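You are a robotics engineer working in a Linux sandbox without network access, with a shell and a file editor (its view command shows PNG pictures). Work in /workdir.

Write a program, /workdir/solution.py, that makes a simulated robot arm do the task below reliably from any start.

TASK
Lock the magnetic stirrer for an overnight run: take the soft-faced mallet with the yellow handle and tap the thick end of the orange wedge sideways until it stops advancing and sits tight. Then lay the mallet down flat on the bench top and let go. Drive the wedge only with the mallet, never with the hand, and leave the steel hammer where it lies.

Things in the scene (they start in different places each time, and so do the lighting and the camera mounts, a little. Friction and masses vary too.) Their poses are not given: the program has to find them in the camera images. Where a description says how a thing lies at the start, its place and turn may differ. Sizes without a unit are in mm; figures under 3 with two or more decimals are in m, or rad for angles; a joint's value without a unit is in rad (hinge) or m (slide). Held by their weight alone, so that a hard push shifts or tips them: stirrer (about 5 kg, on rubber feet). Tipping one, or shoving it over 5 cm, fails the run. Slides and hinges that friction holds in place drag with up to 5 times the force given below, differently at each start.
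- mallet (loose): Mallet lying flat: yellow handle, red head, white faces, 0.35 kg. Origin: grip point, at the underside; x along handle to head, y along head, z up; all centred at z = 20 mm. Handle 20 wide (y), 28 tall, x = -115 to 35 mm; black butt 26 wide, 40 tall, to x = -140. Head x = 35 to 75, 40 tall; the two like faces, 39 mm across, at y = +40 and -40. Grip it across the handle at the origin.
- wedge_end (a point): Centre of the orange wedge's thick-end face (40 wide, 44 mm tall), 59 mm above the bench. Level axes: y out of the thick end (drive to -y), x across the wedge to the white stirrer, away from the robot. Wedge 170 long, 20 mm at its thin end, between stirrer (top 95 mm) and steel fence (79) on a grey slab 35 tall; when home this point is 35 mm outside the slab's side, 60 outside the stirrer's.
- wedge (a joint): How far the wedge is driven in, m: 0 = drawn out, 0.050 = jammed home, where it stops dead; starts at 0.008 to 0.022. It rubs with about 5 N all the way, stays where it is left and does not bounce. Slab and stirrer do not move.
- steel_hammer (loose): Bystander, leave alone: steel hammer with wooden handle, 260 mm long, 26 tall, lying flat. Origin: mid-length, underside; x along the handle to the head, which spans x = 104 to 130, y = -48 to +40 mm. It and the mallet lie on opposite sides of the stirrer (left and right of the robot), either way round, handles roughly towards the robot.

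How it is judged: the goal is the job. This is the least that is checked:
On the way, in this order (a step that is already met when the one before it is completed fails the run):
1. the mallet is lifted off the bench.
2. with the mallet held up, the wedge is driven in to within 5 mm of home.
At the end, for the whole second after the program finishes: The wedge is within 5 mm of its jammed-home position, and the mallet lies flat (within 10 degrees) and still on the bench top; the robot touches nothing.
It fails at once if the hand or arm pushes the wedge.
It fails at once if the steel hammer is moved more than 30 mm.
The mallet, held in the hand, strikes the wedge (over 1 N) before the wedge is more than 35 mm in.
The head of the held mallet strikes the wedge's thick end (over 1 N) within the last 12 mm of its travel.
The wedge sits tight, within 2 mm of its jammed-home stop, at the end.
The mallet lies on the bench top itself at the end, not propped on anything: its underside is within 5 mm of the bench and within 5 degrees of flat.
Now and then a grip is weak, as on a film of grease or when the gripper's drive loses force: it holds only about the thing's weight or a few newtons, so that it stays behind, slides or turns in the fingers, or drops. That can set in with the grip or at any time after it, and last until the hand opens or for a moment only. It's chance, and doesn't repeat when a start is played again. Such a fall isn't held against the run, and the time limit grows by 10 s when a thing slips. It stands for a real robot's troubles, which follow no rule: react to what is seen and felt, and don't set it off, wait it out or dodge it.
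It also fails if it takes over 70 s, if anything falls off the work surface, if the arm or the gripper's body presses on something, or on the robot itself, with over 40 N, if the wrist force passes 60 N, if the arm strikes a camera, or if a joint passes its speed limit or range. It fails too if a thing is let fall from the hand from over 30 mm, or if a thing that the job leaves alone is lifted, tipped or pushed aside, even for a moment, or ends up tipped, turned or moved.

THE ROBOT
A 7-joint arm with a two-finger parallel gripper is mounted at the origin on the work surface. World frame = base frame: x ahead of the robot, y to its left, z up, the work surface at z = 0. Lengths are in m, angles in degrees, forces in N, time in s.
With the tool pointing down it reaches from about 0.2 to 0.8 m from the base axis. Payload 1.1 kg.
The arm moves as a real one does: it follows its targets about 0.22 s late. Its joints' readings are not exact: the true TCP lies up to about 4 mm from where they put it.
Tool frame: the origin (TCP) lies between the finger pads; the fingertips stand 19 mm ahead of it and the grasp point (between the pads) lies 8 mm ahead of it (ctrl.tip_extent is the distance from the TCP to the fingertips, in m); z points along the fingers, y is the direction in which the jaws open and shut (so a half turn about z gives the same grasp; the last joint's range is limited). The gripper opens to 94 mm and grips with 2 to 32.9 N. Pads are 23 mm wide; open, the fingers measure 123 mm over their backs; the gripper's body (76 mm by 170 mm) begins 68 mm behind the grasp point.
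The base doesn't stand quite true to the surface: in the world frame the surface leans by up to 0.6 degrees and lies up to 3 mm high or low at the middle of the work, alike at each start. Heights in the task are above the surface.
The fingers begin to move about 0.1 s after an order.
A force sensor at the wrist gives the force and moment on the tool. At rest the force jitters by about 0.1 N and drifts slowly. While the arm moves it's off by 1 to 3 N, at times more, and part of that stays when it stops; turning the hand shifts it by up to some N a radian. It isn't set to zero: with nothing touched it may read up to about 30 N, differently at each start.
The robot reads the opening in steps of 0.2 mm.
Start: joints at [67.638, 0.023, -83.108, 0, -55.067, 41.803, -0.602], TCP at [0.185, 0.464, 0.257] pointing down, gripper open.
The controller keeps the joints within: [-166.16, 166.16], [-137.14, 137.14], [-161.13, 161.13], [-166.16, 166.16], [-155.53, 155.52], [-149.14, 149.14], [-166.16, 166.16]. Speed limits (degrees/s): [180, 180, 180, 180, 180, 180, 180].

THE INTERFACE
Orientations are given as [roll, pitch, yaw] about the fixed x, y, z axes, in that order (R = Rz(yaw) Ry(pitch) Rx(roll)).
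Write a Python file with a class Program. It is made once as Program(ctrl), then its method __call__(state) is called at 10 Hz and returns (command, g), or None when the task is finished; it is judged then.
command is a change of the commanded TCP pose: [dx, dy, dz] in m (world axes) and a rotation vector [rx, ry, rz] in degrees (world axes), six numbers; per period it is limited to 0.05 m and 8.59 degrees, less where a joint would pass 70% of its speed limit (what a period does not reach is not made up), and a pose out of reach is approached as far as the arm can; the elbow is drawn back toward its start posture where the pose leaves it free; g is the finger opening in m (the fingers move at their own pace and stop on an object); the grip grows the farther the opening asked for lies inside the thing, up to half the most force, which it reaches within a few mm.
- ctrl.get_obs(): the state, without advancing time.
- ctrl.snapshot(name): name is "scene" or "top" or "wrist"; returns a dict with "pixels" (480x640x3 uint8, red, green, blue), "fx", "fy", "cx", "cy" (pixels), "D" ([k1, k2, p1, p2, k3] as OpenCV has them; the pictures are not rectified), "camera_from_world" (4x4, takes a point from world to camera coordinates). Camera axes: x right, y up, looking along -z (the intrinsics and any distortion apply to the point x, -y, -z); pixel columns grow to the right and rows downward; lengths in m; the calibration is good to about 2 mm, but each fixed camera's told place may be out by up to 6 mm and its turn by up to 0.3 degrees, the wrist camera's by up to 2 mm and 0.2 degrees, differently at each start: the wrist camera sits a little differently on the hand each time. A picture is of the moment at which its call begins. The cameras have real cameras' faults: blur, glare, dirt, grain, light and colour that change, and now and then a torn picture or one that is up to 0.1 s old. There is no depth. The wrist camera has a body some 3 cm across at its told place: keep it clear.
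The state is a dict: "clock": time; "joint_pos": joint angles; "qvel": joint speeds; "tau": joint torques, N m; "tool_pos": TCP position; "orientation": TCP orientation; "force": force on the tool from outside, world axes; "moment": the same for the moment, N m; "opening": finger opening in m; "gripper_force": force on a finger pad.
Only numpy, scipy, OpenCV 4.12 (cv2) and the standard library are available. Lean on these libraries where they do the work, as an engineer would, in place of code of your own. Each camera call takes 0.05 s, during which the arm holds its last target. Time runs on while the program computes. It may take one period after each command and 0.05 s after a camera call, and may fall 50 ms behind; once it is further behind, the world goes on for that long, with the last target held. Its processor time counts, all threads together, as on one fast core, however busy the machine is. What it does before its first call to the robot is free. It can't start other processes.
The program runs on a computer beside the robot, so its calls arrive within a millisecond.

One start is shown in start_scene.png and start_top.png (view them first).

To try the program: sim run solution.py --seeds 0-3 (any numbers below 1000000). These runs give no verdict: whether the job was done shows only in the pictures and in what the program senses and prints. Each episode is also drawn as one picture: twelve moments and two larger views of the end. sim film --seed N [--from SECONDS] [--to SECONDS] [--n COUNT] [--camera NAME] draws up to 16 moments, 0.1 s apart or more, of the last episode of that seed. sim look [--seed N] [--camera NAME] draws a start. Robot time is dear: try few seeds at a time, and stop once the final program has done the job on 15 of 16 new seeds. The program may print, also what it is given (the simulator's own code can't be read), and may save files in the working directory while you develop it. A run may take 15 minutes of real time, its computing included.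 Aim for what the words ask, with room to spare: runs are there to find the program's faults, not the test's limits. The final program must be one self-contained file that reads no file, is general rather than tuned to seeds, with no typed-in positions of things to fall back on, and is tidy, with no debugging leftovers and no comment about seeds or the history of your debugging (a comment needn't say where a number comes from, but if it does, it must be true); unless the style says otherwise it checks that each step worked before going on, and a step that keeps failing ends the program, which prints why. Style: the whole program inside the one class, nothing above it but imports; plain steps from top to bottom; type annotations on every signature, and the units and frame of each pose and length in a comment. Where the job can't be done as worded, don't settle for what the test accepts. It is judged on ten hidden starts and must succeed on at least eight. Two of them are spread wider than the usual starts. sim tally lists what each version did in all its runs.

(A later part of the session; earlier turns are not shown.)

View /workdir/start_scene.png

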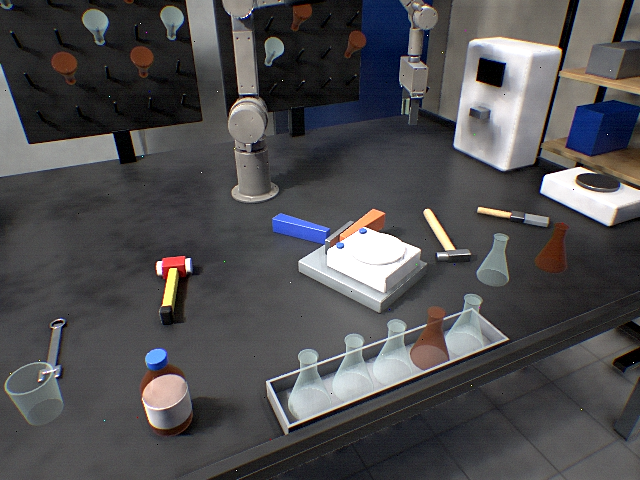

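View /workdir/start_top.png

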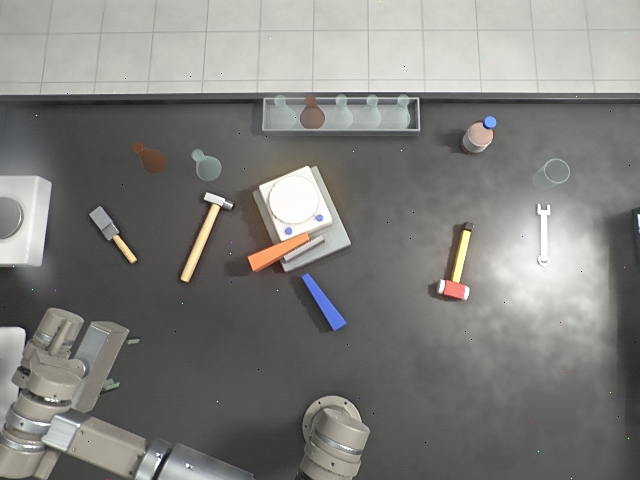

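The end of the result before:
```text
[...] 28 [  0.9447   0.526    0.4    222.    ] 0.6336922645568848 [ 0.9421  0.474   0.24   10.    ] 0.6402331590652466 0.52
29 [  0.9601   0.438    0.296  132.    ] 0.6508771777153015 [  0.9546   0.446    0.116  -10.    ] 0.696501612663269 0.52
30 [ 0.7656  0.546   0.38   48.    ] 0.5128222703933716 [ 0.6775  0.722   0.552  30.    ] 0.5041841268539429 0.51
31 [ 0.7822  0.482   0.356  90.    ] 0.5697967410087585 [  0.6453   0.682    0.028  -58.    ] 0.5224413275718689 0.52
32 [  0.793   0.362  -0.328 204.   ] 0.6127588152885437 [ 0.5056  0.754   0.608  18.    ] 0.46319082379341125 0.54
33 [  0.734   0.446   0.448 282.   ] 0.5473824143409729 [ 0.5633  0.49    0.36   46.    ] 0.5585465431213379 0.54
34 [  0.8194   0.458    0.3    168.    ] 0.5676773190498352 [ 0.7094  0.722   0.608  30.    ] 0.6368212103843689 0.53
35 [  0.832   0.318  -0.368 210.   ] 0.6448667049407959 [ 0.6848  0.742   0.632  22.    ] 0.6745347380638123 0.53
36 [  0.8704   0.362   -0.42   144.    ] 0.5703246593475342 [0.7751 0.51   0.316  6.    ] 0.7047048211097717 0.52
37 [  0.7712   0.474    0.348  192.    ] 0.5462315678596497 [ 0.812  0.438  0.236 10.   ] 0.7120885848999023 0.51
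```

```bash
cd /workdir; cat base.py > exp.py; cat >> exp.py <<'E'
def wrap(a): return (a+180)%360-180
def U(a): return np.array([np.cos(np.radians(a)),np.sin(np.radians(a)),0])
class Program:
    def __init__(s,c):
        s.c=c; s.st=c.get_obs(); s.p=s.st['tool_pos'].copy(); s.h=s.st['joint_pos'][0]-s.st['joint_pos'][6]; s.g=.06; s.gen=s.run(); s.V=[]; s.log=False
    def __call__(s,st):
        s.st=st
        if s.log: print(round(st['clock'],2),s.p,st['tool_pos'],st['orientation'].round(2),st['force'].round(1),st['moment'].round(2),round(st['opening'],4),round(st['gripper_force'],1))
        return next(s.gen,None)
    def step(s,p,h):
        c=[*(p-s.p),0,0,h-s.h]; s.p=np.array(p); s.h=h; return c,s.g
    def wait(s,n):
        for _ in range(n): yield s.step(s.p,s.h)
    def move(s,p,h,v=.3):
        p0,h0=s.p.copy(),s.h; n=int(np.ceil(15*max(np.linalg.norm(p-p0)/v,abs(h-h0)/75,.2)))
        for i in range(1,n+1):
            t=i/n;t=t*t*(3-2*t); yield s.step(p0+(p-p0)*t,h0+(h-h0)*t)
        yield from s.wait(5)
    def snap(s,tag,n='wrist'):
        v=s.c.snapshot(n); v['tag']=tag; v['st']=s.st; s.V.append(v); print(tag,s.p,s.h,{k:np.round(x,4) for k,x in s.st.items()}); return v
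    def run(s):
        v=s.snap('top','top'); m=search(v,'mallet')[0]; w=search(v,'wedge')[0]; print(m,w)
        W=np.array([w[1],w[2],0]); a=w[3]; M_=np.array([m[1],m[2],0]); b=wrap(m[3])
        yield from s.move(W-.08*U(a)-.03*U(a+90)+[0,0,.2],a); s.snap('wedge')
        yield from s.move(W-.08*U(a)+.03*U(a+90)+[0,0,.15],a); s.snap('wedge')
        yield from s.move(M_-.08*U(b)+[0,0,.17],b); s.snap('mal')
        yield from s.move(M_+[0,0,.1],b); s.snap('mal')
        yield from s.move(M_+[0,0,.026],b); s.snap('mal')
        s.g=0; s.log=True; yield from s.wait(8); s.snap('grip')
        yield from s.move(M_+[0,0,.15],b); s.snap('lift'); s.log=False
        P=W-.055*U(a)+.07*U(a+90)
        yield from s.move(P+[0,0,.15],a); s.snap('over')
        yield from s.move(P+[0,0,.065],a); s.snap('ready'); s.snap('top','top'); s.snap('scene','scene')
        s.log=True; f0=s.st['force']
        for i in range(45):
            yield s.step(s.p-.002*U(a+90),a)
            if i%10==9: s.snap('push')
            if (s.st['force']-f0)@U(a+90)>25: break
        s.snap('push')
        yield from s.move(P+[0,0,.065],a); s.snap('back'); s.log=False
        pickle.dump((m,w,s.V),open(f'd/e{len(os.listdir("d"))}.pk','wb'))
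E
sim run exp.py --seeds 0 | cut -c1-330;  sim run exp.py --seeds 12 | cut -c1-200 | tail -75; ls d
```

```text
seed 0: ran (20.71 s, 0.51 s of it while the program computed)
  peaks (forces smoothed over 0.04 s; joint_speed as a share of its limit): {'wrist_N': 21.37, 'joint_speed': 0.22}
  printed:
    top [0.1852 0.464  0.2567] 68.23843406033211 {'clock': np.float64(0.0), 'joint_pos': array([ 67.6371,   0.0561, -83.1657,   0.005 , -55.0797,  41.8028,  -0.6013]), 'qvel': array([-0.1212, -0.0428, -0.1641,  0.0077,  0.1739,  0.202 ,  0.0267]), 'tau': array([  0.1073, -20.4558,  20.5797,  -0.4163,   1.3604,  -0.0059,   0.0229
    [ 0.9524  0.562   0.372  30.    ] [ 0.9427  0.538   0.064  -2.    ]
    wedge [0.457  0.0368 0.2   ] -2.0 {'clock': np.float64(3.6583), 'joint_pos': array([  4.0167,  -5.8315, -95.2234,   0.0047, -55.6089,  35.0005,   5.9858]), 'qvel': array([-0.0513,  0.1426,  0.215 ,  0.0683,  0.1177,  0.0717, -0.0147]), 'tau': array([-8.58  , -3.7773, 21.9205, -0.5946,  2.41  ,  0.7677,  0.1838]), 'tool_pos':
    wedge [0.4591 0.0968 0.15  ] -2.0 {'clock': np.float64(4.6083), 'joint_pos': array([ 11.2206,  -2.4335, -98.1349,   0.0053, -52.73  ,  31.5003,  13.2414]), 'qvel': array([ 0.5951,  0.1383, -0.4586, -0.0344,  0.225 , -0.2863,  0.6213]), 'tau': array([ 8.6053, -4.7867,  9.4408, -0.7336,  2.334 , -0.791 ,  0.2098]), 'tool_pos':
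    mal [0.4927 0.332  0.17  ] 30.0 {'clock': np.float64(6.3583), 'joint_pos': array([ 33.4514,  16.7714, -76.0359,   0.0051, -46.7163,  40.4727,   3.5167]), 'qvel': array([ 0.1377,  0.3233,  0.5154,  0.1182, -0.0349,  0.1469, -0.3084]), 'tau': array([  8.8552, -12.2536,  21.986 ,  -0.8044,   2.5944,   0.7487,  -0.2154]), 'tool_
    mal [0.562 0.372 0.1  ] 30.0 {'clock': np.float64(7.5083), 'joint_pos': array([ 33.2631,  32.3415, -65.2073,   0.0045, -40.2068,  42.1705,   3.0732]), 'qvel': array([-1.1336,  0.6308,  0.5344,  0.027 ,  0.1496,  0.0058, -0.0905]), 'tau': array([ -8.3937, -17.4762,  21.8505,  -0.9631,   2.6197,   0.7522,  -0.1788]), 'tool_pos
    mal [0.562 0.372 0.026] 30.0 {'clock': np.float64(8.4583), 'joint_pos': array([ 33.0681,  36.4767, -68.5715,   0.0048, -37.4943,  37.3754,   3.071 ]), 'qvel': array([-0.0308,  0.289 , -0.2515,  0.0697, -0.0748, -0.6613, -0.0093]), 'tau': array([ -8.2175, -18.215 ,   9.1939,  -1.0608,   2.5023,  -0.8179,  -0.1709]), 'tool_pos
    8.61 [0.562 0.372 0.026] [0.5626 0.3726 0.0275] [ 179.99    0.07 -150.  ] [ 5.6  2.7 -7.8] [ 0.17 -0.17  0.06] 0.0601 0.0
    8.71 [0.562 0.372 0.026] [0.5625 0.3726 0.0273] [ 179.99    0.07 -150.  ] [ 5.7  2.7 -7.6] [ 0.17 -0.17  0.06] 0.0474 0.0
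    8.81 [0.562 0.372 0.026] [0.5626 0.3726 0.0271] [ 179.99    0.07 -150.  ] [ 5.7  2.8 -7.7] [ 0.17 -0.17  0.06] 0.0279 0.0
    8.91 [0.562 0.372 0.026] [0.5626 0.3726 0.0271] [ 179.99    0.08 -149.97] [ 5.7  2.8 -6.9] [ 0.08 -0.19  0.03] 0.0201 16.2
    9.01 [0.562 0.372 0.026] [0.5626 0.3726 0.0271] [ 179.99    0.08 -149.96] [ 5.8  2.8 -7. ] [ 0.05 -0.22  0.04] 0.0201 16.2
    9.11 [0.562 0.372 0.026] [0.5627 0.3726 0.0271] [ 179.99    0.09 -149.96] [ 5.1  2.4 -6.4] [-0.02 -0.1   0.04] 0.0201 16.2
    9.21 [0.562 0.372 0.026] [0.5626 0.3726 0.0271] [ 179.99    0.09 -149.96] [ 5.1  2.3 -6.5] [-0.03 -0.1   0.04] 0.0201 16.2
    9.31 [0.562 0.372 0.026] [0.5626 0.3726 0.027 ] [ 179.99    0.1  -149.96] [ 5.2  2.3 -5.3] [-0.03 -0.07  0.04] 0.0201 16.2
    grip [0.562 0.372 0.026] 30.0 {'clock': np.float64(9.3083), 'joint_pos': array([ 33.0678,  36.5498, -68.603 ,   0.0018, -37.5326,  37.2161,   3.0322]), 'qvel': array([ 0.1356, -0.0053,  0.0885,  0.0833, -0.5245, -0.4967,  0.0308]), 'tau': array([ -7.8433, -16.2756,  10.5959,  -1.1394,   0.145 ,  -1.0845,   0.0524]), 'tool_po
    9.46 [0.562  0.372  0.0329] [0.5626 0.3726 0.027 ] [ 179.99    0.11 -149.96] [ 6.1  3.1 -4.6] [ 0.08 -0.24  0.03] 0.0201 16.2
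    9.56 [0.562  0.372  0.0506] [0.5624 0.3725 0.027 ] [ 179.99    0.08 -149.96] [ 8.   4.4 -4.2] [ 0.33 -0.56  0.06] 0.0201 16.2
    9.66 [0.562  0.372  0.0748] [0.5578 0.3695 0.0283] [-179.96   -0.88 -149.96] [  6.2   1.9 -12.5] [ 0.14 -0.15  0.06] 0.0201 16.3
    9.76 [0.562  0.372  0.1012] [0.5556 0.3681 0.0418] [-179.93   -1.38 -149.96] [  5.7   2.4 -13.3] [ 0.13 -0.11  0.06] 0.0201 16.3
    9.86 [0.562  0.372  0.1254] [0.5596 0.3707 0.0685] [-179.97   -0.67 -149.99] [  5.2   2.4 -11.9] [ 0.18 -0.18  0.06] 0.0201 16.3
    9.96 [0.562  0.372  0.1431] [0.5623 0.3724 0.0972] [-180.     -0.12 -149.99] [  4.8   3.3 -12.1] [ 0.17 -0.17  0.06] 0.0201 16.3
    10.06 [0.562 0.372 0.15 ] [0.5631 0.373  0.1212] [ 179.99    0.12 -149.99] [  5.9   4.1 -10.8] [ 0.16 -0.16  0.06] 0.0201 16.3
    10.16 [0.562 0.372 0.15 ] [0.5633 0.373  0.1375] [ 179.99    0.2  -149.99] [  5.4   3.8 -11.5] [ 0.16 -0.15  0.06] 0.0201 16.3
    10.26 [0.562 0.372 0.15 ] [0.5629 0.3728 0.1454] [ 179.99    0.14 -150.01] [  5.1   3.1 -11.4] [ 0.16 -0.16  0.06] 0.0201 16.3
    10.36 [0.562 0.372 0.15 ] [0.5622 0.3723 0.1479] [ 180.     -0.02 -150.01] [  5.7   2.5 -11.6] [ 0.14 -0.15  0.06] 0.0201 16.3
    10.46 [0.562 0.372 0.15 ] [0.5618 0.3721 0.1487] [-180.     -0.11 -150.01] [  5.8   2.9 -11.8] [ 0.16 -0.15  0.06] 0.0201 16.3
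    10.56 [0.562 0.372 0.15 ] [0.5618 0.3721 0.1494] [-180.     -0.11 -150.01] [  5.7   2.9 -11.6] [ 0.15 -0.15  0.06] 0.0201 16.3
    lift [0.562 0.372 0.15 ] 30.0 {'clock': np.float64(10.5583), 'joint_pos': array([ 33.0681,  30.7518, -61.6304,   0.0031, -42.1394,  45.584 ,   3.0785]), 'qvel': array([-0.028 , -0.2375,  0.3268, -0.0409, -0.0604,  0.4196, -0.0237]), 'tau': array([ -7.3318, -41.7019,  24.2695,  -1.2567,   0.553 ,   0.765 ,   0.1566]), 'tool_p
    over [0.4855 0.1359 0.15  ] -2.0 {'clock': np.float64(12.4083), 'joint_pos': array([ 15.1106,   3.4307, -92.5893,   0.0035, -51.1088,  32.873 ,  17.06  ]), 'qvel': array([-0.2969, -0.3427, -0.5241,  0.1126, -0.0706, -0.1099,  0.0372]), 'tau': array([ -8.4528, -29.4727,  11.2702,  -1.2787,   0.1417,  -0.7797,   0.2138]), 'too
    ready [0.4855 0.1359 0.065 ] -2.0 {'clock': np.float64(13.4583), 'joint_pos': array([ 15.0703,   7.9992, -98.4216,   0.0032, -46.7656,  26.7449,  17.0719]), 'qvel': array([-0.0656,  0.3511, -0.2536, -0.0231,  0.4924, -0.1839,  0.0359]), 'tau': array([-8.3598, -9.8815, 10.4023, -1.3966,  2.3841, -0.8208,  0.1952]), 'tool_pos'
    top [0.4855 0.1359 0.065 ] -2.0 {'clock': np.float64(13.4583), 'joint_pos': array([ 15.0703,   7.9992, -98.4216,   0.0032, -46.7656,  26.7449,  17.0719]), 'qvel': array([-0.0656,  0.3511, -0.2536, -0.0231,  0.4924, -0.1839,  0.0359]), 'tau': array([-8.3598, -9.8815, 10.4023, -1.3966,  2.3841, -0.8208,  0.1952]), 'tool_pos': 
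    scene [0.4855 0.1359 0.065 ] -2.0 {'clock': np.float64(13.4583), 'joint_pos': array([ 15.0703,   7.9992, -98.4216,   0.0032, -46.7656,  26.7449,  17.0719]), 'qvel': array([-0.0656,  0.3511, -0.2536, -0.0231,  0.4924, -0.1839,  0.0359]), 'tau': array([-8.3598, -9.8815, 10.4023, -1.3966,  2.3841, -0.8208,  0.1952]), 'tool_pos'
    13.71 [0.4854 0.1339 0.065 ] [0.4858 0.1363 0.0661] [179.99   0.03 178.  ] [  7.   -0.1 -11.4] [ 0.07 -0.24  0.06] 0.0201 16.3
    13.81 [0.4853 0.1319 0.065 ] [0.4856 0.1358 0.0658] [179.99   0.   177.95] [  6.7   0.1 -11.3] [ 0.1  -0.23  0.06] 0.0201 16.3
    13.91 [0.4853 0.1299 0.065 ] [0.4855 0.1342 0.0652] [-179.99   -0.06  177.91] [  6.9  -0.1 -11.3] [ 0.08 -0.24  0.06] 0.0201 16.3
    14.01 [0.4852 0.1279 0.065 ] [0.4852 0.1323 0.0644] [-179.97   -0.13  177.93] [  6.9   0.1 -11.2] [ 0.08 -0.23  0.07] 0.0201 16.3
    14.11 [0.4851 0.1259 0.065 ] [0.485  0.1303 0.0636] [-179.94   -0.2   177.95] [  7.1   0.2 -11.2] [ 0.08 -0.23  0.07] 0.0201 16.3
    14.21 [0.4851 0.1239 0.065 ] [0.4847 0.1283 0.0629] [-179.93   -0.27  177.97] [  7.4   0.1 -11.7] [ 0.08 -0.25  0.06] 0.0201 16.3
    14.31 [0.485  0.1219 0.065 ] [0.4849 0.1264 0.0633] [-179.94   -0.21  177.98] [  7.    0.3 -11.5] [ 0.08 -0.23  0.06] 0.0201 16.3
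    14.41 [0.4849 0.1199 0.065 ] [0.4854 0.1245 0.0645] [-179.99   -0.06  177.98] [  7.4  -0.1 -11.5] [ 0.08 -0.24  0.07] 0.0201 16.3
    14.51 [0.4848 0.1179 0.065 ] [0.4858 0.1227 0.0653] [179.98   0.04 177.99] [  7.2   0.2 -11.1] [ 0.08 -0.23  0.06] 0.0201 16.3
    14.61 [0.4848 0.1159 0.065 ] [0.4859 0.1207 0.0657] [179.97   0.1  177.99] [  7.1  -0.1 -11.4] [ 0.08 -0.23  0.06] 0.0201 16.3
    push [0.4848 0.1159 0.065 ] -2.0 {'clock': np.float64(14.6083), 'joint_pos': array([ 13.3467,   7.3756, -99.2649,   0.0029, -46.7167,  26.5389,  15.3519]), 'qvel': array([-2.2317, -1.1774, -1.0611,  0.0064, -0.1783, -0.1556, -2.157 ]), 'tau': array([ -8.9283, -30.2104,  10.3441,  -1.5244,  -0.0761,  -0.8137,  -0.209 ]), 'too
    14.76 [0.4847 0.1139 0.065 ] [0.4855 0.1179 0.0658] [179.98   0.07 177.99] [  7.    0.1 -11.5] [ 0.08 -0.23  0.06] 0.0201 16.3
    14.86 [0.4846 0.1119 0.065 ] [0.4852 0.1162 0.0658] [179.99   0.02 178.  ] [  6.8  -0.1 -11.8] [ 0.08 -0.23  0.06] 0.0201 16.3
    14.96 [0.4846 0.1099 0.065 ] [0.4851 0.1144 0.0658] [179.99   0.04 178.  ] [  7.    0.1 -11.4] [ 0.09 -0.24  0.06] 0.0201 16.3
    15.06 [0.4845 0.1079 0.065 ] [0.485  0.1125 0.0658] [179.99   0.02 178.  ] [  7.    0.3 -11.3] [ 0.07 -0.23  0.07] 0.0201 16.3
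    15.16 [0.4844 0.1059 0.065 ] [0.4848 0.1105 0.0658] [179.99   0.01 178.  ] [  6.7   0.3 -11.6] [ 0.07 -0.23  0.06] 0.0201 16.3
    15.26 [0.4844 0.1039 0.065 ] [0.4847 0.1085 0.0658] [179.99   0.01 178.  ] [  7.    0.  -11.7] [ 0.07 -0.23  0.06] 0.0201 16.3
    15.36 [0.4843 0.1019 0.065 ] [0.4847 0.1065 0.0658] [180.     0.01 178.  ] [  7.2  -0.2 -11.8] [ 0.08 -0.23  0.06] 0.0201 16.3
    15.46 [0.4842 0.0999 0.065 ] [0.4846 0.1046 0.0658] [179.99   0.   178.  ] [  7.2   0.8 -11.4] [ 0.3  -0.2   0.07] 0.0201 16.3
    15.56 [0.4842 0.0979 0.065 ] [0.4843 0.1041 0.0659] [179.91  -0.   178.2 ] [  5.1  10.1 -11.4] [1.88 0.11 0.3 ] 0.0201 16.4
    15.66 [0.4841 0.0959 0.065 ] [0.4841 0.1037 0.0659] [179.79   0.01 178.29] [  5.5  12.3 -11.7] [2.22 0.11 0.36] 0.0201 16.5
    push [0.4841 0.0959 0.065 ] -2.0 {'clock': np.float64(15.6583), 'joint_pos': array([  11.3301,    6.5187, -100.1243,    0.2161,  -47.    ,   26.2996,   12.9815]), 'qvel': array([-1.5414, -0.7439, -0.9312,  0.7236, -0.018 , -0.3962, -2.1899]), 'tau': array([-16.1572, -29.8581,  10.0386,  -2.9719,  -0.2913,  -0.733 ,   0.0491]
    15.81 [0.484  0.0939 0.065 ] [0.484  0.1014 0.066 ] [179.77   0.02 178.31] [  4.9  12.2 -11.3] [2.19 0.15 0.36] 0.0201 16.5
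    15.91 [0.4839 0.0919 0.065 ] [0.484  0.0998 0.066 ] [179.77   0.02 178.33] [  5.4  12.7 -11.6] [2.2  0.09 0.37] 0.0201 16.5
    16.01 [0.4839 0.0899 0.065 ] [0.4839 0.098  0.066 ] [179.77   0.02 178.33] [  5.   12.4 -11.1] [2.2  0.1  0.37] 0.0201 16.5
    16.11 [0.4838 0.0879 0.065 ] [0.4839 0.0961 0.066 ] [179.77   0.02 178.33] [  5.3  12.3 -11.2] [2.2  0.1  0.36] 0.0201 16.5
    16.21 [0.4837 0.0859 0.065 ] [0.4838 0.0942 0.066 ] [179.77   0.02 178.33] [  5.3  11.9 -11.5] [2.2  0.09 0.37] 0.0201 16.5
    16.31 [0.4837 0.0839 0.065 ] [0.4837 0.0922 0.066 ] [179.77   0.02 178.33] [  5.3  11.9 -11.2] [2.2  0.08 0.37] 0.0201 16.5
    16.41 [0.4836 0.0819 0.065 ] [0.4837 0.0902 0.066 ] [179.77   0.02 178.33] [  5.   12.  -11.1] [2.2  0.07 0.38] 0.0201 16.5
    16.51 [0.4835 0.0799 0.065 ] [0.4836 0.0882 0.066 ] [179.77   0.02 178.33] [  5.5  12.5 -11.1] [2.2  0.07 0.37] 0.0201 16.5
    16.61 [0.4835 0.0779 0.065 ] [0.4836 0.0862 0.066 ] [179.77   0.02 178.33] [  5.5  12.3 -11.3] [2.19 0.06 0.37] 0.0201 16.5
    16.71 [0.4834 0.0759 0.065 ] [0.4835 0.0842 0.066 ] [179.77   0.02 178.33] [  5.3  12.6 -11.1] [2.19 0.05 0.37] 0.0201 16.5
    push [0.4834 0.0759 0.065 ] -2.0 {'clock': np.float64(16.7083), 'joint_pos': array([   9.094 ,    5.8172, -100.8509,    0.231 ,  -47.1519,   26.1189,   10.6988]), 'qvel': array([-2.3211, -0.5512, -0.7067, -0.005 , -0.1161, -0.1774, -2.2571]), 'tau': array([-15.7916, -29.4081,  10.0465,  -2.9006,  -0.2311,  -0.7179,   0.0731]
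    16.86 [0.4833 0.0739 0.065 ] [0.4834 0.0814 0.066 ] [179.77   0.02 178.32] [  5.7  12.  -11. ] [2.19 0.05 0.38] 0.0201 16.5
    16.96 [0.4832 0.0719 0.065 ] [0.4834 0.0798 0.066 ] [179.77   0.02 178.33] [  5.4  12.  -11.2] [2.18 0.04 0.37] 0.0201 16.5
    17.06 [0.4832 0.0699 0.065 ] [0.4833 0.078  0.066 ] [179.77   0.02 178.33] [  5.7  12.  -10.7] [2.19 0.04 0.37] 0.0201 16.5
    17.16 [0.4831 0.0679 0.065 ] [0.4833 0.0761 0.0661] [179.77   0.02 178.33] [  5.4  12.6 -10.7] [2.19 0.03 0.38] 0.0201 16.5
    17.26 [0.483  0.0659 0.065 ] [0.4832 0.0741 0.0661] [179.77   0.02 178.33] [  5.5  12.2 -10.9] [2.19 0.03 0.37] 0.0201 16.5
    17.36 [0.483  0.0639 0.065 ] [0.483  0.073  0.0661] [179.67  -0.   178.38] [  5.4  15.9 -10.7] [2.84 0.03 0.49] 0.0203 16.6
    17.46 [0.4829 0.0619 0.065 ] [0.4826 0.0726 0.0661] [179.51  -0.05 178.41] [  4.   18.9 -10.7] [3.32 0.28 0.52] 0.0203 16.8
    17.56 [0.4828 0.0599 0.065 ] [0.4815 0.0718 0.0659] [179.42  -0.2  178.44] [  1.8  21.4 -10. ] [3.71 0.62 0.53] 0.0209 16.9
    17.66 [0.4828 0.0579 0.065 ] [0.4811 0.0701 0.0659] [179.4   -0.23 178.44] [ 2.4 19.2 -9.4] [3.27 0.5  0.48] 0.0209 16.8
    17.76 [0.4827 0.0559 0.065 ] [0.481  0.0679 0.0658] [179.4   -0.25 178.41] [ 1.6 19.2 -9.2] [3.34 0.62 0.47] 0.0209 16.8
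    push [0.4827 0.0559 0.065 ] -2.0 {'clock': np.float64(17.7583), 'joint_pos': array([   6.9325,    5.2275, -101.4755,    0.6603,  -47.3993,   26.0565,    8.3359]), 'qvel': array([-2.4346, -0.5119, -0.6202,  0.05  , -0.0227,  0.0017, -2.2433]), 'tau': array([-19.6107, -28.6511,  10.6323,  -5.7504,   0.4635,  -1.216 ,   0.1886]
    17.91 [0.4826 0.0539 0.065 ] [0.4808 0.0651 0.0659] [179.4   -0.28 178.4 ] [ 2.2 19.2 -9.2] [3.29 0.56 0.47] 0.0209 16.8
    18.01 [0.4825 0.0519 0.065 ] [0.4806 0.0635 0.0658] [179.4   -0.3  178.41] [ 1.9 19.5 -8.9] [3.37 0.6  0.48] 0.0209 16.8
    18.11 [0.4825 0.0499 0.065 ] [0.4804 0.0618 0.0658] [179.4   -0.32 178.42] [ 1.8 19.4 -8.8] [3.37 0.6  0.48] 0.0209 16.8
    18.21 [0.4824 0.0479 0.065 ] [0.4803 0.0598 0.0658] [179.4   -0.34 178.42] [ 1.5 19.1 -8.9] [3.36 0.62 0.48] 0.0209 16.8
    18.31 [0.4823 0.0459 0.065 ] [0.4801 0.0579 0.0658] [179.41  -0.35 178.42] [ 1.9 19.2 -8.2] [3.36 0.63 0.48] 0.0209 16.8
    push [0.4823 0.0459 0.065 ] -2.0 {'clock': np.float64(18.3083), 'joint_pos': array([   5.7619,    4.9795, -101.7262,    0.6613,  -47.5092,   26.0599,    7.1577]), 'qvel': array([-2.379 , -0.3578, -0.382 , -0.0017, -0.146 , -0.028 , -2.3739]), 'tau': array([-19.738 , -28.3121,  10.5305,  -5.7311,   0.9038,  -1.5891,   0.1892]
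    18.46 [0.4827 0.0553 0.065 ] [0.48   0.0552 0.0658] [179.41  -0.36 178.37] [ 2.1 17.6 -8.4] [3.09 0.57 0.46] 0.0209 16.8
    18.56 [0.4834 0.0776 0.065 ] [0.4801 0.0552 0.0659] [179.42  -0.35 178.2 ] [ 2.7 16.4 -8. ] [2.88 0.41 0.47] 0.0209 16.8
    18.66 [0.4844 0.1042 0.065 ] [0.4804 0.0577 0.0658] [179.9   -0.18 177.52] [  6.7  -2.1 -12. ] [-0.15 -0.11  0.05] 0.0203 15.9
    18.76 [0.4851 0.1265 0.065 ] [0.4803 0.0721 0.0656] [-179.88   -0.18  177.35] [  6.9  -1.  -10.7] [ 0.   -0.2   0.06] 0.0201 16.1
    18.86 [0.4855 0.1359 0.065 ] [0.4819 0.093  0.0658] [-179.9    -0.11  177.4 ] [  7.3   1.8 -11.9] [ 0.12 -0.25  0.07] 0.0201 16.1
    18.96 [0.4855 0.1359 0.065 ] [0.4828 0.1109 0.0658] [-179.9    -0.09  177.52] [  7.2   1.1 -11.5] [ 0.14 -0.24  0.07] 0.0201 16.1
    19.06 [0.4855 0.1359 0.065 ] [0.4837 0.1229 0.0659] [-179.9    -0.06  177.67] [  6.8   0.2 -11.4] [ 0.14 -0.23  0.07] 0.0201 16.1
    19.16 [0.4855 0.1359 0.065 ] [0.4846 0.1295 0.0659] [-179.92   -0.01  177.82] [  6.6   0.1 -11.2] [ 0.12 -0.23  0.07] 0.0201 16.1
    19.26 [0.4855 0.1359 0.065 ] [0.485  0.1327 0.0658] [-179.91   -0.01  177.91] [  6.6   0.1 -11.6] [ 0.1  -0.23  0.07] 0.0201 16.1
    19.36 [0.4855 0.1359 0.065 ] [0.4852 0.1343 0.0658] [-179.91   -0.01  177.97] [  6.8  -0.2 -12.1] [ 0.08 -0.23  0.06] 0.0201 16.1
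    back [0.4855 0.1359 0.065 ] -2.0 {'clock': np.float64(19.3583), 'joint_pos': array([ 14.9262,   7.8803, -98.7356,  -0.0818, -46.4429,  26.9757,  16.9828]), 'qvel': array([ 1.133 ,  0.685 ,  0.7158, -0.174 ,  0.2591,  0.2439,  0.6613]), 'tau': array([  8.6428, -10.0914,  22.769 ,  -0.1307,   2.4266,   0.7677,   0.1874]), 'too
seed 0 drawn, picture: /workdir/pics/film_2_0.png
1 run
    11.18 [ 0.442  -0.408   0.1431] [ 0.4424 -0.4077  0.0975] [179.96  -0.09 162.01] [ 3.2  6.8 -6. ] [-0.29  0.12 -0.1 ] 0.0199 16.5
    11.28 [ 0.442 -0.408  0.15 ] [ 0.4431 -0.4084  0.1211] [-179.94    0.1   162.01] [ 1.8  7.9 -4.7] [-0.28  0.13 -0.1 ] 0.0199 16.5
    11.38 [ 0.442 -0.408  0.15 ] [ 0.4432 -0.4085  0.1373] [-179.91    0.18  162.01] [ 1.9  8.3 -4.7] [-0.27  0.13 -0.1 ] 0.0199 16.5
    11.47 [ 0.442 -0.408  0.15 ] [ 0.4429 -0.4081  0.1454] [-179.93    0.13  162.01] [ 1.8  7.3 -4.6] [-0.27  0.13 -0.1 ] 0.0199 16.5
    11.57 [ 0.442 -0.408  0.15 ] [ 0.4422 -0.4076  0.148 ] [180.    -0.02 162.01] [ 2.5  7.5 -4.9] [-0.28  0.14 -0.1 ] 0.0199 16.5
    11.68 [ 0.442 -0.408  0.15 ] [ 0.4419 -0.4073  0.1488] [179.96  -0.09 162.01] [ 2.6  7.7 -5.5] [-0.27  0.14 -0.1 ] 0.0199 16.5
    11.78 [ 0.442 -0.408  0.15 ] [ 0.4419 -0.4073  0.1495] [179.96  -0.09 162.01] [ 2.5  7.5 -5.6] [-0.27  0.14 -0.1 ] 0.0199 16.4
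    lift [ 0.442 -0.408  0.15 ] -18.0 {'clock': np.float64(11.775), 'joint_pos': array([-43.1605,  18.7814, -76.1996,  -0.0052, -45.9494,  39.1687, -25.1733]), 'qvel': array([-0.0246, -0.3247,  0.4229
    over [0.4666 0.2034 0.15  ] -6.0 {'clock': np.float64(15.425), 'joint_pos': array([ 22.9635,   4.05  , -92.0114,  -0.0052, -50.5903,  33.3567,  28.9757]), 'qvel': array([-0.0236,  0.1815,  0.0702,
    ready [0.4666 0.2034 0.065 ] -6.0 {'clock': np.float64(16.475), 'joint_pos': array([ 22.9855,   8.7212, -97.6697,  -0.0056, -46.3412,  27.1904,  28.9872]), 'qvel': array([-0.0872,  0.1127, -0.5384
    top [0.4666 0.2034 0.065 ] -6.0 {'clock': np.float64(16.475), 'joint_pos': array([ 22.9855,   8.7212, -97.6697,  -0.0056, -46.3412,  27.1904,  28.9872]), 'qvel': array([-0.0872,  0.1127, -0.5384, 
    scene [0.4666 0.2034 0.065 ] -6.0 {'clock': np.float64(16.475), 'joint_pos': array([ 22.9855,   8.7212, -97.6697,  -0.0056, -46.3412,  27.1904,  28.9872]), 'qvel': array([-0.0872,  0.1127, -0.5384
    16.73 [0.4664 0.2014 0.065 ] [0.467  0.2038 0.0661] [179.99   0.03 174.  ] [ 2.5  7.3 -5.1] [-0.27  0.14 -0.05] 0.0199 16.4
    16.82 [0.4662 0.1994 0.065 ] [0.4666 0.2036 0.0657] [-180.    0.  174.] [ 2.3  7.4 -4.9] [-0.28  0.14 -0.05] 0.0199 16.5
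    16.93 [0.466  0.1974 0.065 ] [0.4658 0.2032 0.0647] [-179.95   -0.07  174.12] [ 2.4  7.2 -4.9] [-0.28  0.14 -0.04] 0.0199 16.5
    17.02 [0.4658 0.1954 0.065 ] [0.4648 0.2028 0.0635] [-179.91   -0.16  174.32] [ 2.4  7.1 -5.3] [-0.27  0.14 -0.04] 0.0199 16.4
    17.12 [0.4656 0.1934 0.065 ] [0.4644 0.2009 0.0625] [-179.87   -0.23  174.35] [ 2.1  7.6 -5.7] [-0.26  0.15 -0.04] 0.0199 16.4
    17.23 [0.4654 0.1914 0.065 ] [0.4651 0.1981 0.0633] [-179.93   -0.13  174.24] [ 2.3  7.8 -5.4] [-0.28  0.14 -0.05] 0.0199 16.4
    17.32 [0.4652 0.1894 0.065 ] [0.4661 0.1955 0.0646] [179.99   0.04 174.13] [ 2.6  7.8 -5.4] [-0.27  0.1  -0.05] 0.0199 16.5
    17.43 [0.4649 0.1875 0.065 ] [0.4658 0.1928 0.0653] [179.99   0.03 174.06] [ 1.9  7.6 -5.2] [-0.29  0.14 -0.04] 0.0199 16.4
    17.52 [0.4647 0.1855 0.065 ] [0.4656 0.1904 0.0656] [179.99   0.03 174.02] [ 2.2  7.7 -5. ] [-0.28  0.14 -0.04] 0.0199 16.4
    17.62 [0.4645 0.1835 0.065 ] [0.4654 0.1882 0.0657] [179.99   0.02 174.  ] [ 2.2  7.5 -5.4] [-0.28  0.15 -0.04] 0.0199 16.4
    push [0.4645 0.1835 0.065 ] -6.0 {'clock': np.float64(17.625), 'joint_pos': array([ 21.4205,   7.6213, -99.0018,  -0.0058, -46.6115,  26.7418,  27.4178]), 'qvel': array([-2.158 , -1.7076, -1.5643,
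    17.77 [0.4643 0.1815 0.065 ] [0.465  0.1853 0.0658] [180.     0.01 173.99] [ 1.8  7.3 -5.4] [-0.28  0.14 -0.05] 0.0199 16.5
    17.88 [0.4641 0.1795 0.065 ] [0.4648 0.1837 0.0658] [180.     0.01 174.  ] [ 2.   7.4 -5.5] [-0.28  0.14 -0.05] 0.0199 16.4
    17.98 [0.4639 0.1775 0.065 ] [0.4646 0.1819 0.0658] [-180.      0.01  174.  ] [ 2.5  7.3 -4.8] [-0.28  0.14 -0.04] 0.0199 16.4
    18.07 [0.4637 0.1755 0.065 ] [0.4644 0.18   0.0658] [-180.      0.01  174.  ] [ 2.1  7.6 -5.2] [-0.28  0.14 -0.04] 0.0199 16.5
    18.18 [0.4635 0.1735 0.065 ] [0.4641 0.1781 0.0658] [-180.      0.01  174.  ] [ 2.7  7.3 -5.4] [-0.28  0.14 -0.05] 0.0199 16.5
    18.27 [0.4633 0.1715 0.065 ] [0.4639 0.1761 0.0658] [-180.    0.  174.] [ 2.6  7.7 -5.4] [-0.29  0.14 -0.05] 0.0199 16.4
    18.38 [0.4631 0.1696 0.065 ] [0.4637 0.1741 0.0658] [-180.    0.  174.] [ 2.5  7.5 -5.5] [-0.28  0.15 -0.04] 0.0199 16.4
    18.48 [0.4629 0.1676 0.065 ] [0.4635 0.1721 0.0658] [-180.    0.  174.] [ 2.3  7.8 -5.3] [-0.28  0.14 -0.05] 0.0199 16.5
    18.57 [0.4626 0.1656 0.065 ] [0.4633 0.1701 0.0658] [-180.    0.  174.] [ 2.3  7.2 -4.9] [-0.28  0.14 -0.05] 0.0199 16.4
    18.68 [0.4624 0.1636 0.065 ] [0.4631 0.1682 0.0658] [-180.    0.  174.] [ 2.2  7.2 -5.3] [-0.28  0.14 -0.05] 0.0199 16.4
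    push [0.4624 0.1636 0.065 ] -6.0 {'clock': np.float64(18.675), 'joint_pos': array([  19.3484,    6.1827, -100.4967,   -0.0052,  -47.0534,   26.2652,   25.3472]), 'qvel': array([-2.12  , -1.3655, -
    18.82 [0.4622 0.1616 0.065 ] [0.4628 0.167  0.0659] [179.86   0.04 174.14] [ 1.3 15.1 -5.9] [0.98 0.37 0.2 ] 0.0199 16.5
    18.93 [0.462  0.1596 0.065 ] [0.4627 0.1669 0.066 ] [179.71   0.06 174.22] [ 1.2 17.6 -6. ] [1.46 0.39 0.31] 0.0199 16.5
    19.02 [0.4618 0.1576 0.065 ] [0.4625 0.1666 0.0662] [179.56   0.07 174.29] [ 1.1 19.9 -6.4] [1.84 0.41 0.38] 0.0199 16.5
    19.12 [0.4616 0.1556 0.065 ] [0.4624 0.1651 0.0662] [179.53   0.09 174.31] [ 0.6 19.8 -6.3] [1.83 0.46 0.37] 0.0199 16.5
    19.23 [0.4614 0.1536 0.065 ] [0.4622 0.1632 0.0662] [179.54   0.09 174.32] [ 1.  19.9 -6.4] [1.82 0.42 0.37] 0.0199 16.5
    19.32 [0.4612 0.1517 0.065 ] [0.462  0.1612 0.0662] [179.54   0.09 174.32] [ 1.2 20.1 -6.2] [1.82 0.42 0.39] 0.0199 16.5
    19.43 [0.461  0.1497 0.065 ] [0.4618 0.1592 0.0662] [179.54   0.09 174.32] [ 1.5 19.8 -6.1] [1.82 0.42 0.39] 0.0199 16.5
    19.52 [0.4608 0.1477 0.065 ] [0.4615 0.1572 0.0662] [179.54   0.09 174.32] [ 0.9 19.8 -6.5] [1.82 0.4  0.38] 0.0199 16.5
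    19.62 [0.4606 0.1457 0.065 ] [0.4613 0.1552 0.0662] [179.54   0.09 174.32] [ 1.  19.6 -6.3] [1.81 0.41 0.38] 0.0199 16.5
    19.73 [0.4603 0.1437 0.065 ] [0.4611 0.1532 0.0662] [179.54   0.09 174.32] [ 1.3 19.6 -6.2] [1.82 0.41 0.38] 0.0199 16.5
    push [0.4603 0.1437 0.065 ] -6.0 {'clock': np.float64(19.725), 'joint_pos': array([  17.4619,    4.8519, -101.8356,    0.4043,  -47.3059,   25.7475,   23.0293]), 'qvel': array([-2.1446, -1.1642, -
    19.88 [0.4601 0.1417 0.065 ] [0.4608 0.1504 0.0662] [179.55   0.08 174.31] [ 0.9 19.6 -6.5] [1.81 0.4  0.38] 0.0199 16.5
    19.98 [0.4599 0.1397 0.065 ] [0.4607 0.1488 0.0662] [179.55   0.08 174.31] [ 1.1 19.9 -6.2] [1.82 0.39 0.37] 0.0199 16.5
    20.07 [0.4597 0.1377 0.065 ] [0.4605 0.147  0.0662] [179.55   0.08 174.32] [ 0.9 20.2 -5.8] [1.81 0.4  0.38] 0.0199 16.5
    20.18 [0.4595 0.1357 0.065 ] [0.4603 0.1451 0.0662] [179.55   0.08 174.32] [ 1.1 19.7 -6. ] [1.81 0.39 0.37] 0.0199 16.5
    20.27 [0.4593 0.1337 0.065 ] [0.4601 0.1432 0.0662] [179.55   0.08 174.31] [ 1.5 19.7 -5.5] [1.81 0.4  0.38] 0.0199 16.5
    20.38 [0.4591 0.1318 0.065 ] [0.4599 0.1412 0.0662] [179.55   0.08 174.31] [ 0.9 19.7 -6.2] [1.81 0.4  0.38] 0.0199 16.5
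    20.48 [0.4589 0.1298 0.065 ] [0.4597 0.1392 0.0663] [179.55   0.08 174.31] [ 1.1 19.9 -5.8] [1.8  0.38 0.38] 0.0199 16.5
    20.57 [0.4587 0.1278 0.065 ] [0.4595 0.1372 0.0663] [179.55   0.08 174.31] [ 1.2 20.  -5.9] [1.8  0.39 0.38] 0.0199 16.5
    20.68 [0.4585 0.1258 0.065 ] [0.4593 0.1352 0.0663] [179.55   0.08 174.31] [ 1.1 19.9 -5.8] [1.81 0.38 0.38] 0.0199 16.5
    20.77 [0.4583 0.1238 0.065 ] [0.4591 0.1332 0.0663] [179.56   0.08 174.31] [ 0.8 19.7 -5.7] [1.8  0.38 0.38] 0.0199 16.5
    push [0.4583 0.1238 0.065 ] -6.0 {'clock': np.float64(20.775), 'joint_pos': array([  15.2495,    3.6133, -103.0923,    0.4042,  -47.6694,   25.3931,   20.8184]), 'qvel': array([-2.2507, -1.252 , -
    20.93 [0.458  0.1218 0.065 ] [0.4588 0.1304 0.0663] [179.56   0.08 174.31] [ 0.9 20.2 -5.8] [1.8  0.37 0.38] 0.0199 16.5
    21.02 [0.4578 0.1198 0.065 ] [0.4583 0.1294 0.0663] [179.5    0.03 174.33] [ 0.4 22.6 -5.5] [2.28 0.48 0.42] 0.0201 16.6
    21.12 [0.4576 0.1178 0.065 ] [0.4577 0.1289 0.0663] [179.37  -0.03 174.35] [-1.1 25.1 -5.2] [2.71 0.71 0.45] 0.0201 16.7
    21.23 [0.4574 0.1158 0.065 ] [0.4567 0.128  0.0662] [179.29  -0.15 174.38] [-2.4 26.9 -4.7] [3.1  0.94 0.47] 0.0205 16.9
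    21.32 [0.4572 0.1139 0.065 ] [0.4555 0.127  0.066 ] [179.21  -0.29 174.4 ] [-4.6 29.  -3.7] [3.44 1.24 0.49] 0.0209 17.2
    push [0.4572 0.1139 0.065 ] -6.0 {'clock': np.float64(21.325), 'joint_pos': array([  14.28  ,    3.0252, -103.6975,    0.8764,  -47.9623,   25.3243,   19.6291]), 'qvel': array([-1.878 , -1.1009, -
    21.48 [0.4582 0.1232 0.065 ] [0.4539 0.1256 0.0659] [179.14  -0.49 174.41] [-6.1 30.4 -2.7] [3.67 1.56 0.5 ] 0.0217 17.5
    21.57 [0.4605 0.1454 0.065 ] [0.4539 0.1256 0.0659] [179.15  -0.49 174.27] [-5.8 29.3 -2.8] [3.58 1.44 0.53] 0.0217 17.6
    21.68 [0.4633 0.1719 0.065 ] [0.4556 0.1283 0.0661] [179.52  -0.22 173.51] [ 2.8  5.5 -4.8] [-0.4   0.04 -0.03] 0.0209 15.4
    21.77 [0.4656 0.1941 0.065 ] [0.4578 0.1405 0.0658] [179.97  -0.25 173.31] [ 1.1  6.8 -5.4] [-0.27  0.21 -0.11] 0.0199 16.4
    21.88 [0.4666 0.2034 0.065 ] [0.4611 0.1611 0.0659] [179.95  -0.19 173.32] [ 2.2  8.  -4.8] [-0.22  0.13 -0.04] 0.0199 16.4
    21.98 [0.4666 0.2034 0.065 ] [0.4632 0.179  0.0658] [179.95  -0.18 173.42] [ 2.2  9.2 -4.1] [-0.21  0.14 -0.05] 0.0199 16.4
    22.07 [0.4666 0.2034 0.065 ] [0.4647 0.1914 0.0659] [179.93  -0.13 173.61] [ 3.2  8.  -5.5] [-0.19  0.13 -0.04] 0.0199 16.4
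    22.18 [0.4666 0.2034 0.065 ] [0.4655 0.1982 0.0659] [179.92  -0.1  173.77] [ 2.2  7.8 -4.8] [-0.23  0.13 -0.04] 0.0199 16.4
    22.27 [0.4666 0.2034 0.065 ] [0.4657 0.2014 0.0658] [179.92  -0.1  173.86] [ 2.2  7.7 -5.4] [-0.25  0.13 -0.05] 0.0199 16.4
    22.38 [0.4666 0.2034 0.065 ] [0.4661 0.2026 0.0658] [179.96  -0.06 173.93] [ 2.   7.4 -5.3] [-0.27  0.14 -0.05] 0.0199 16.4
    back [0.4666 0.2034 0.065 ] -6.0 {'clock': np.float64(22.375), 'joint_pos': array([ 22.8553,   8.6024, -97.9686,   0.0675, -46.1592,  27.3072,  28.9032]), 'qvel': array([ 0.9599,  0.8018,  0.9902,
seed 12 drawn, picture: /workdir/pics/film_3_12.png
1 run
e0.pk
e1.pk
```

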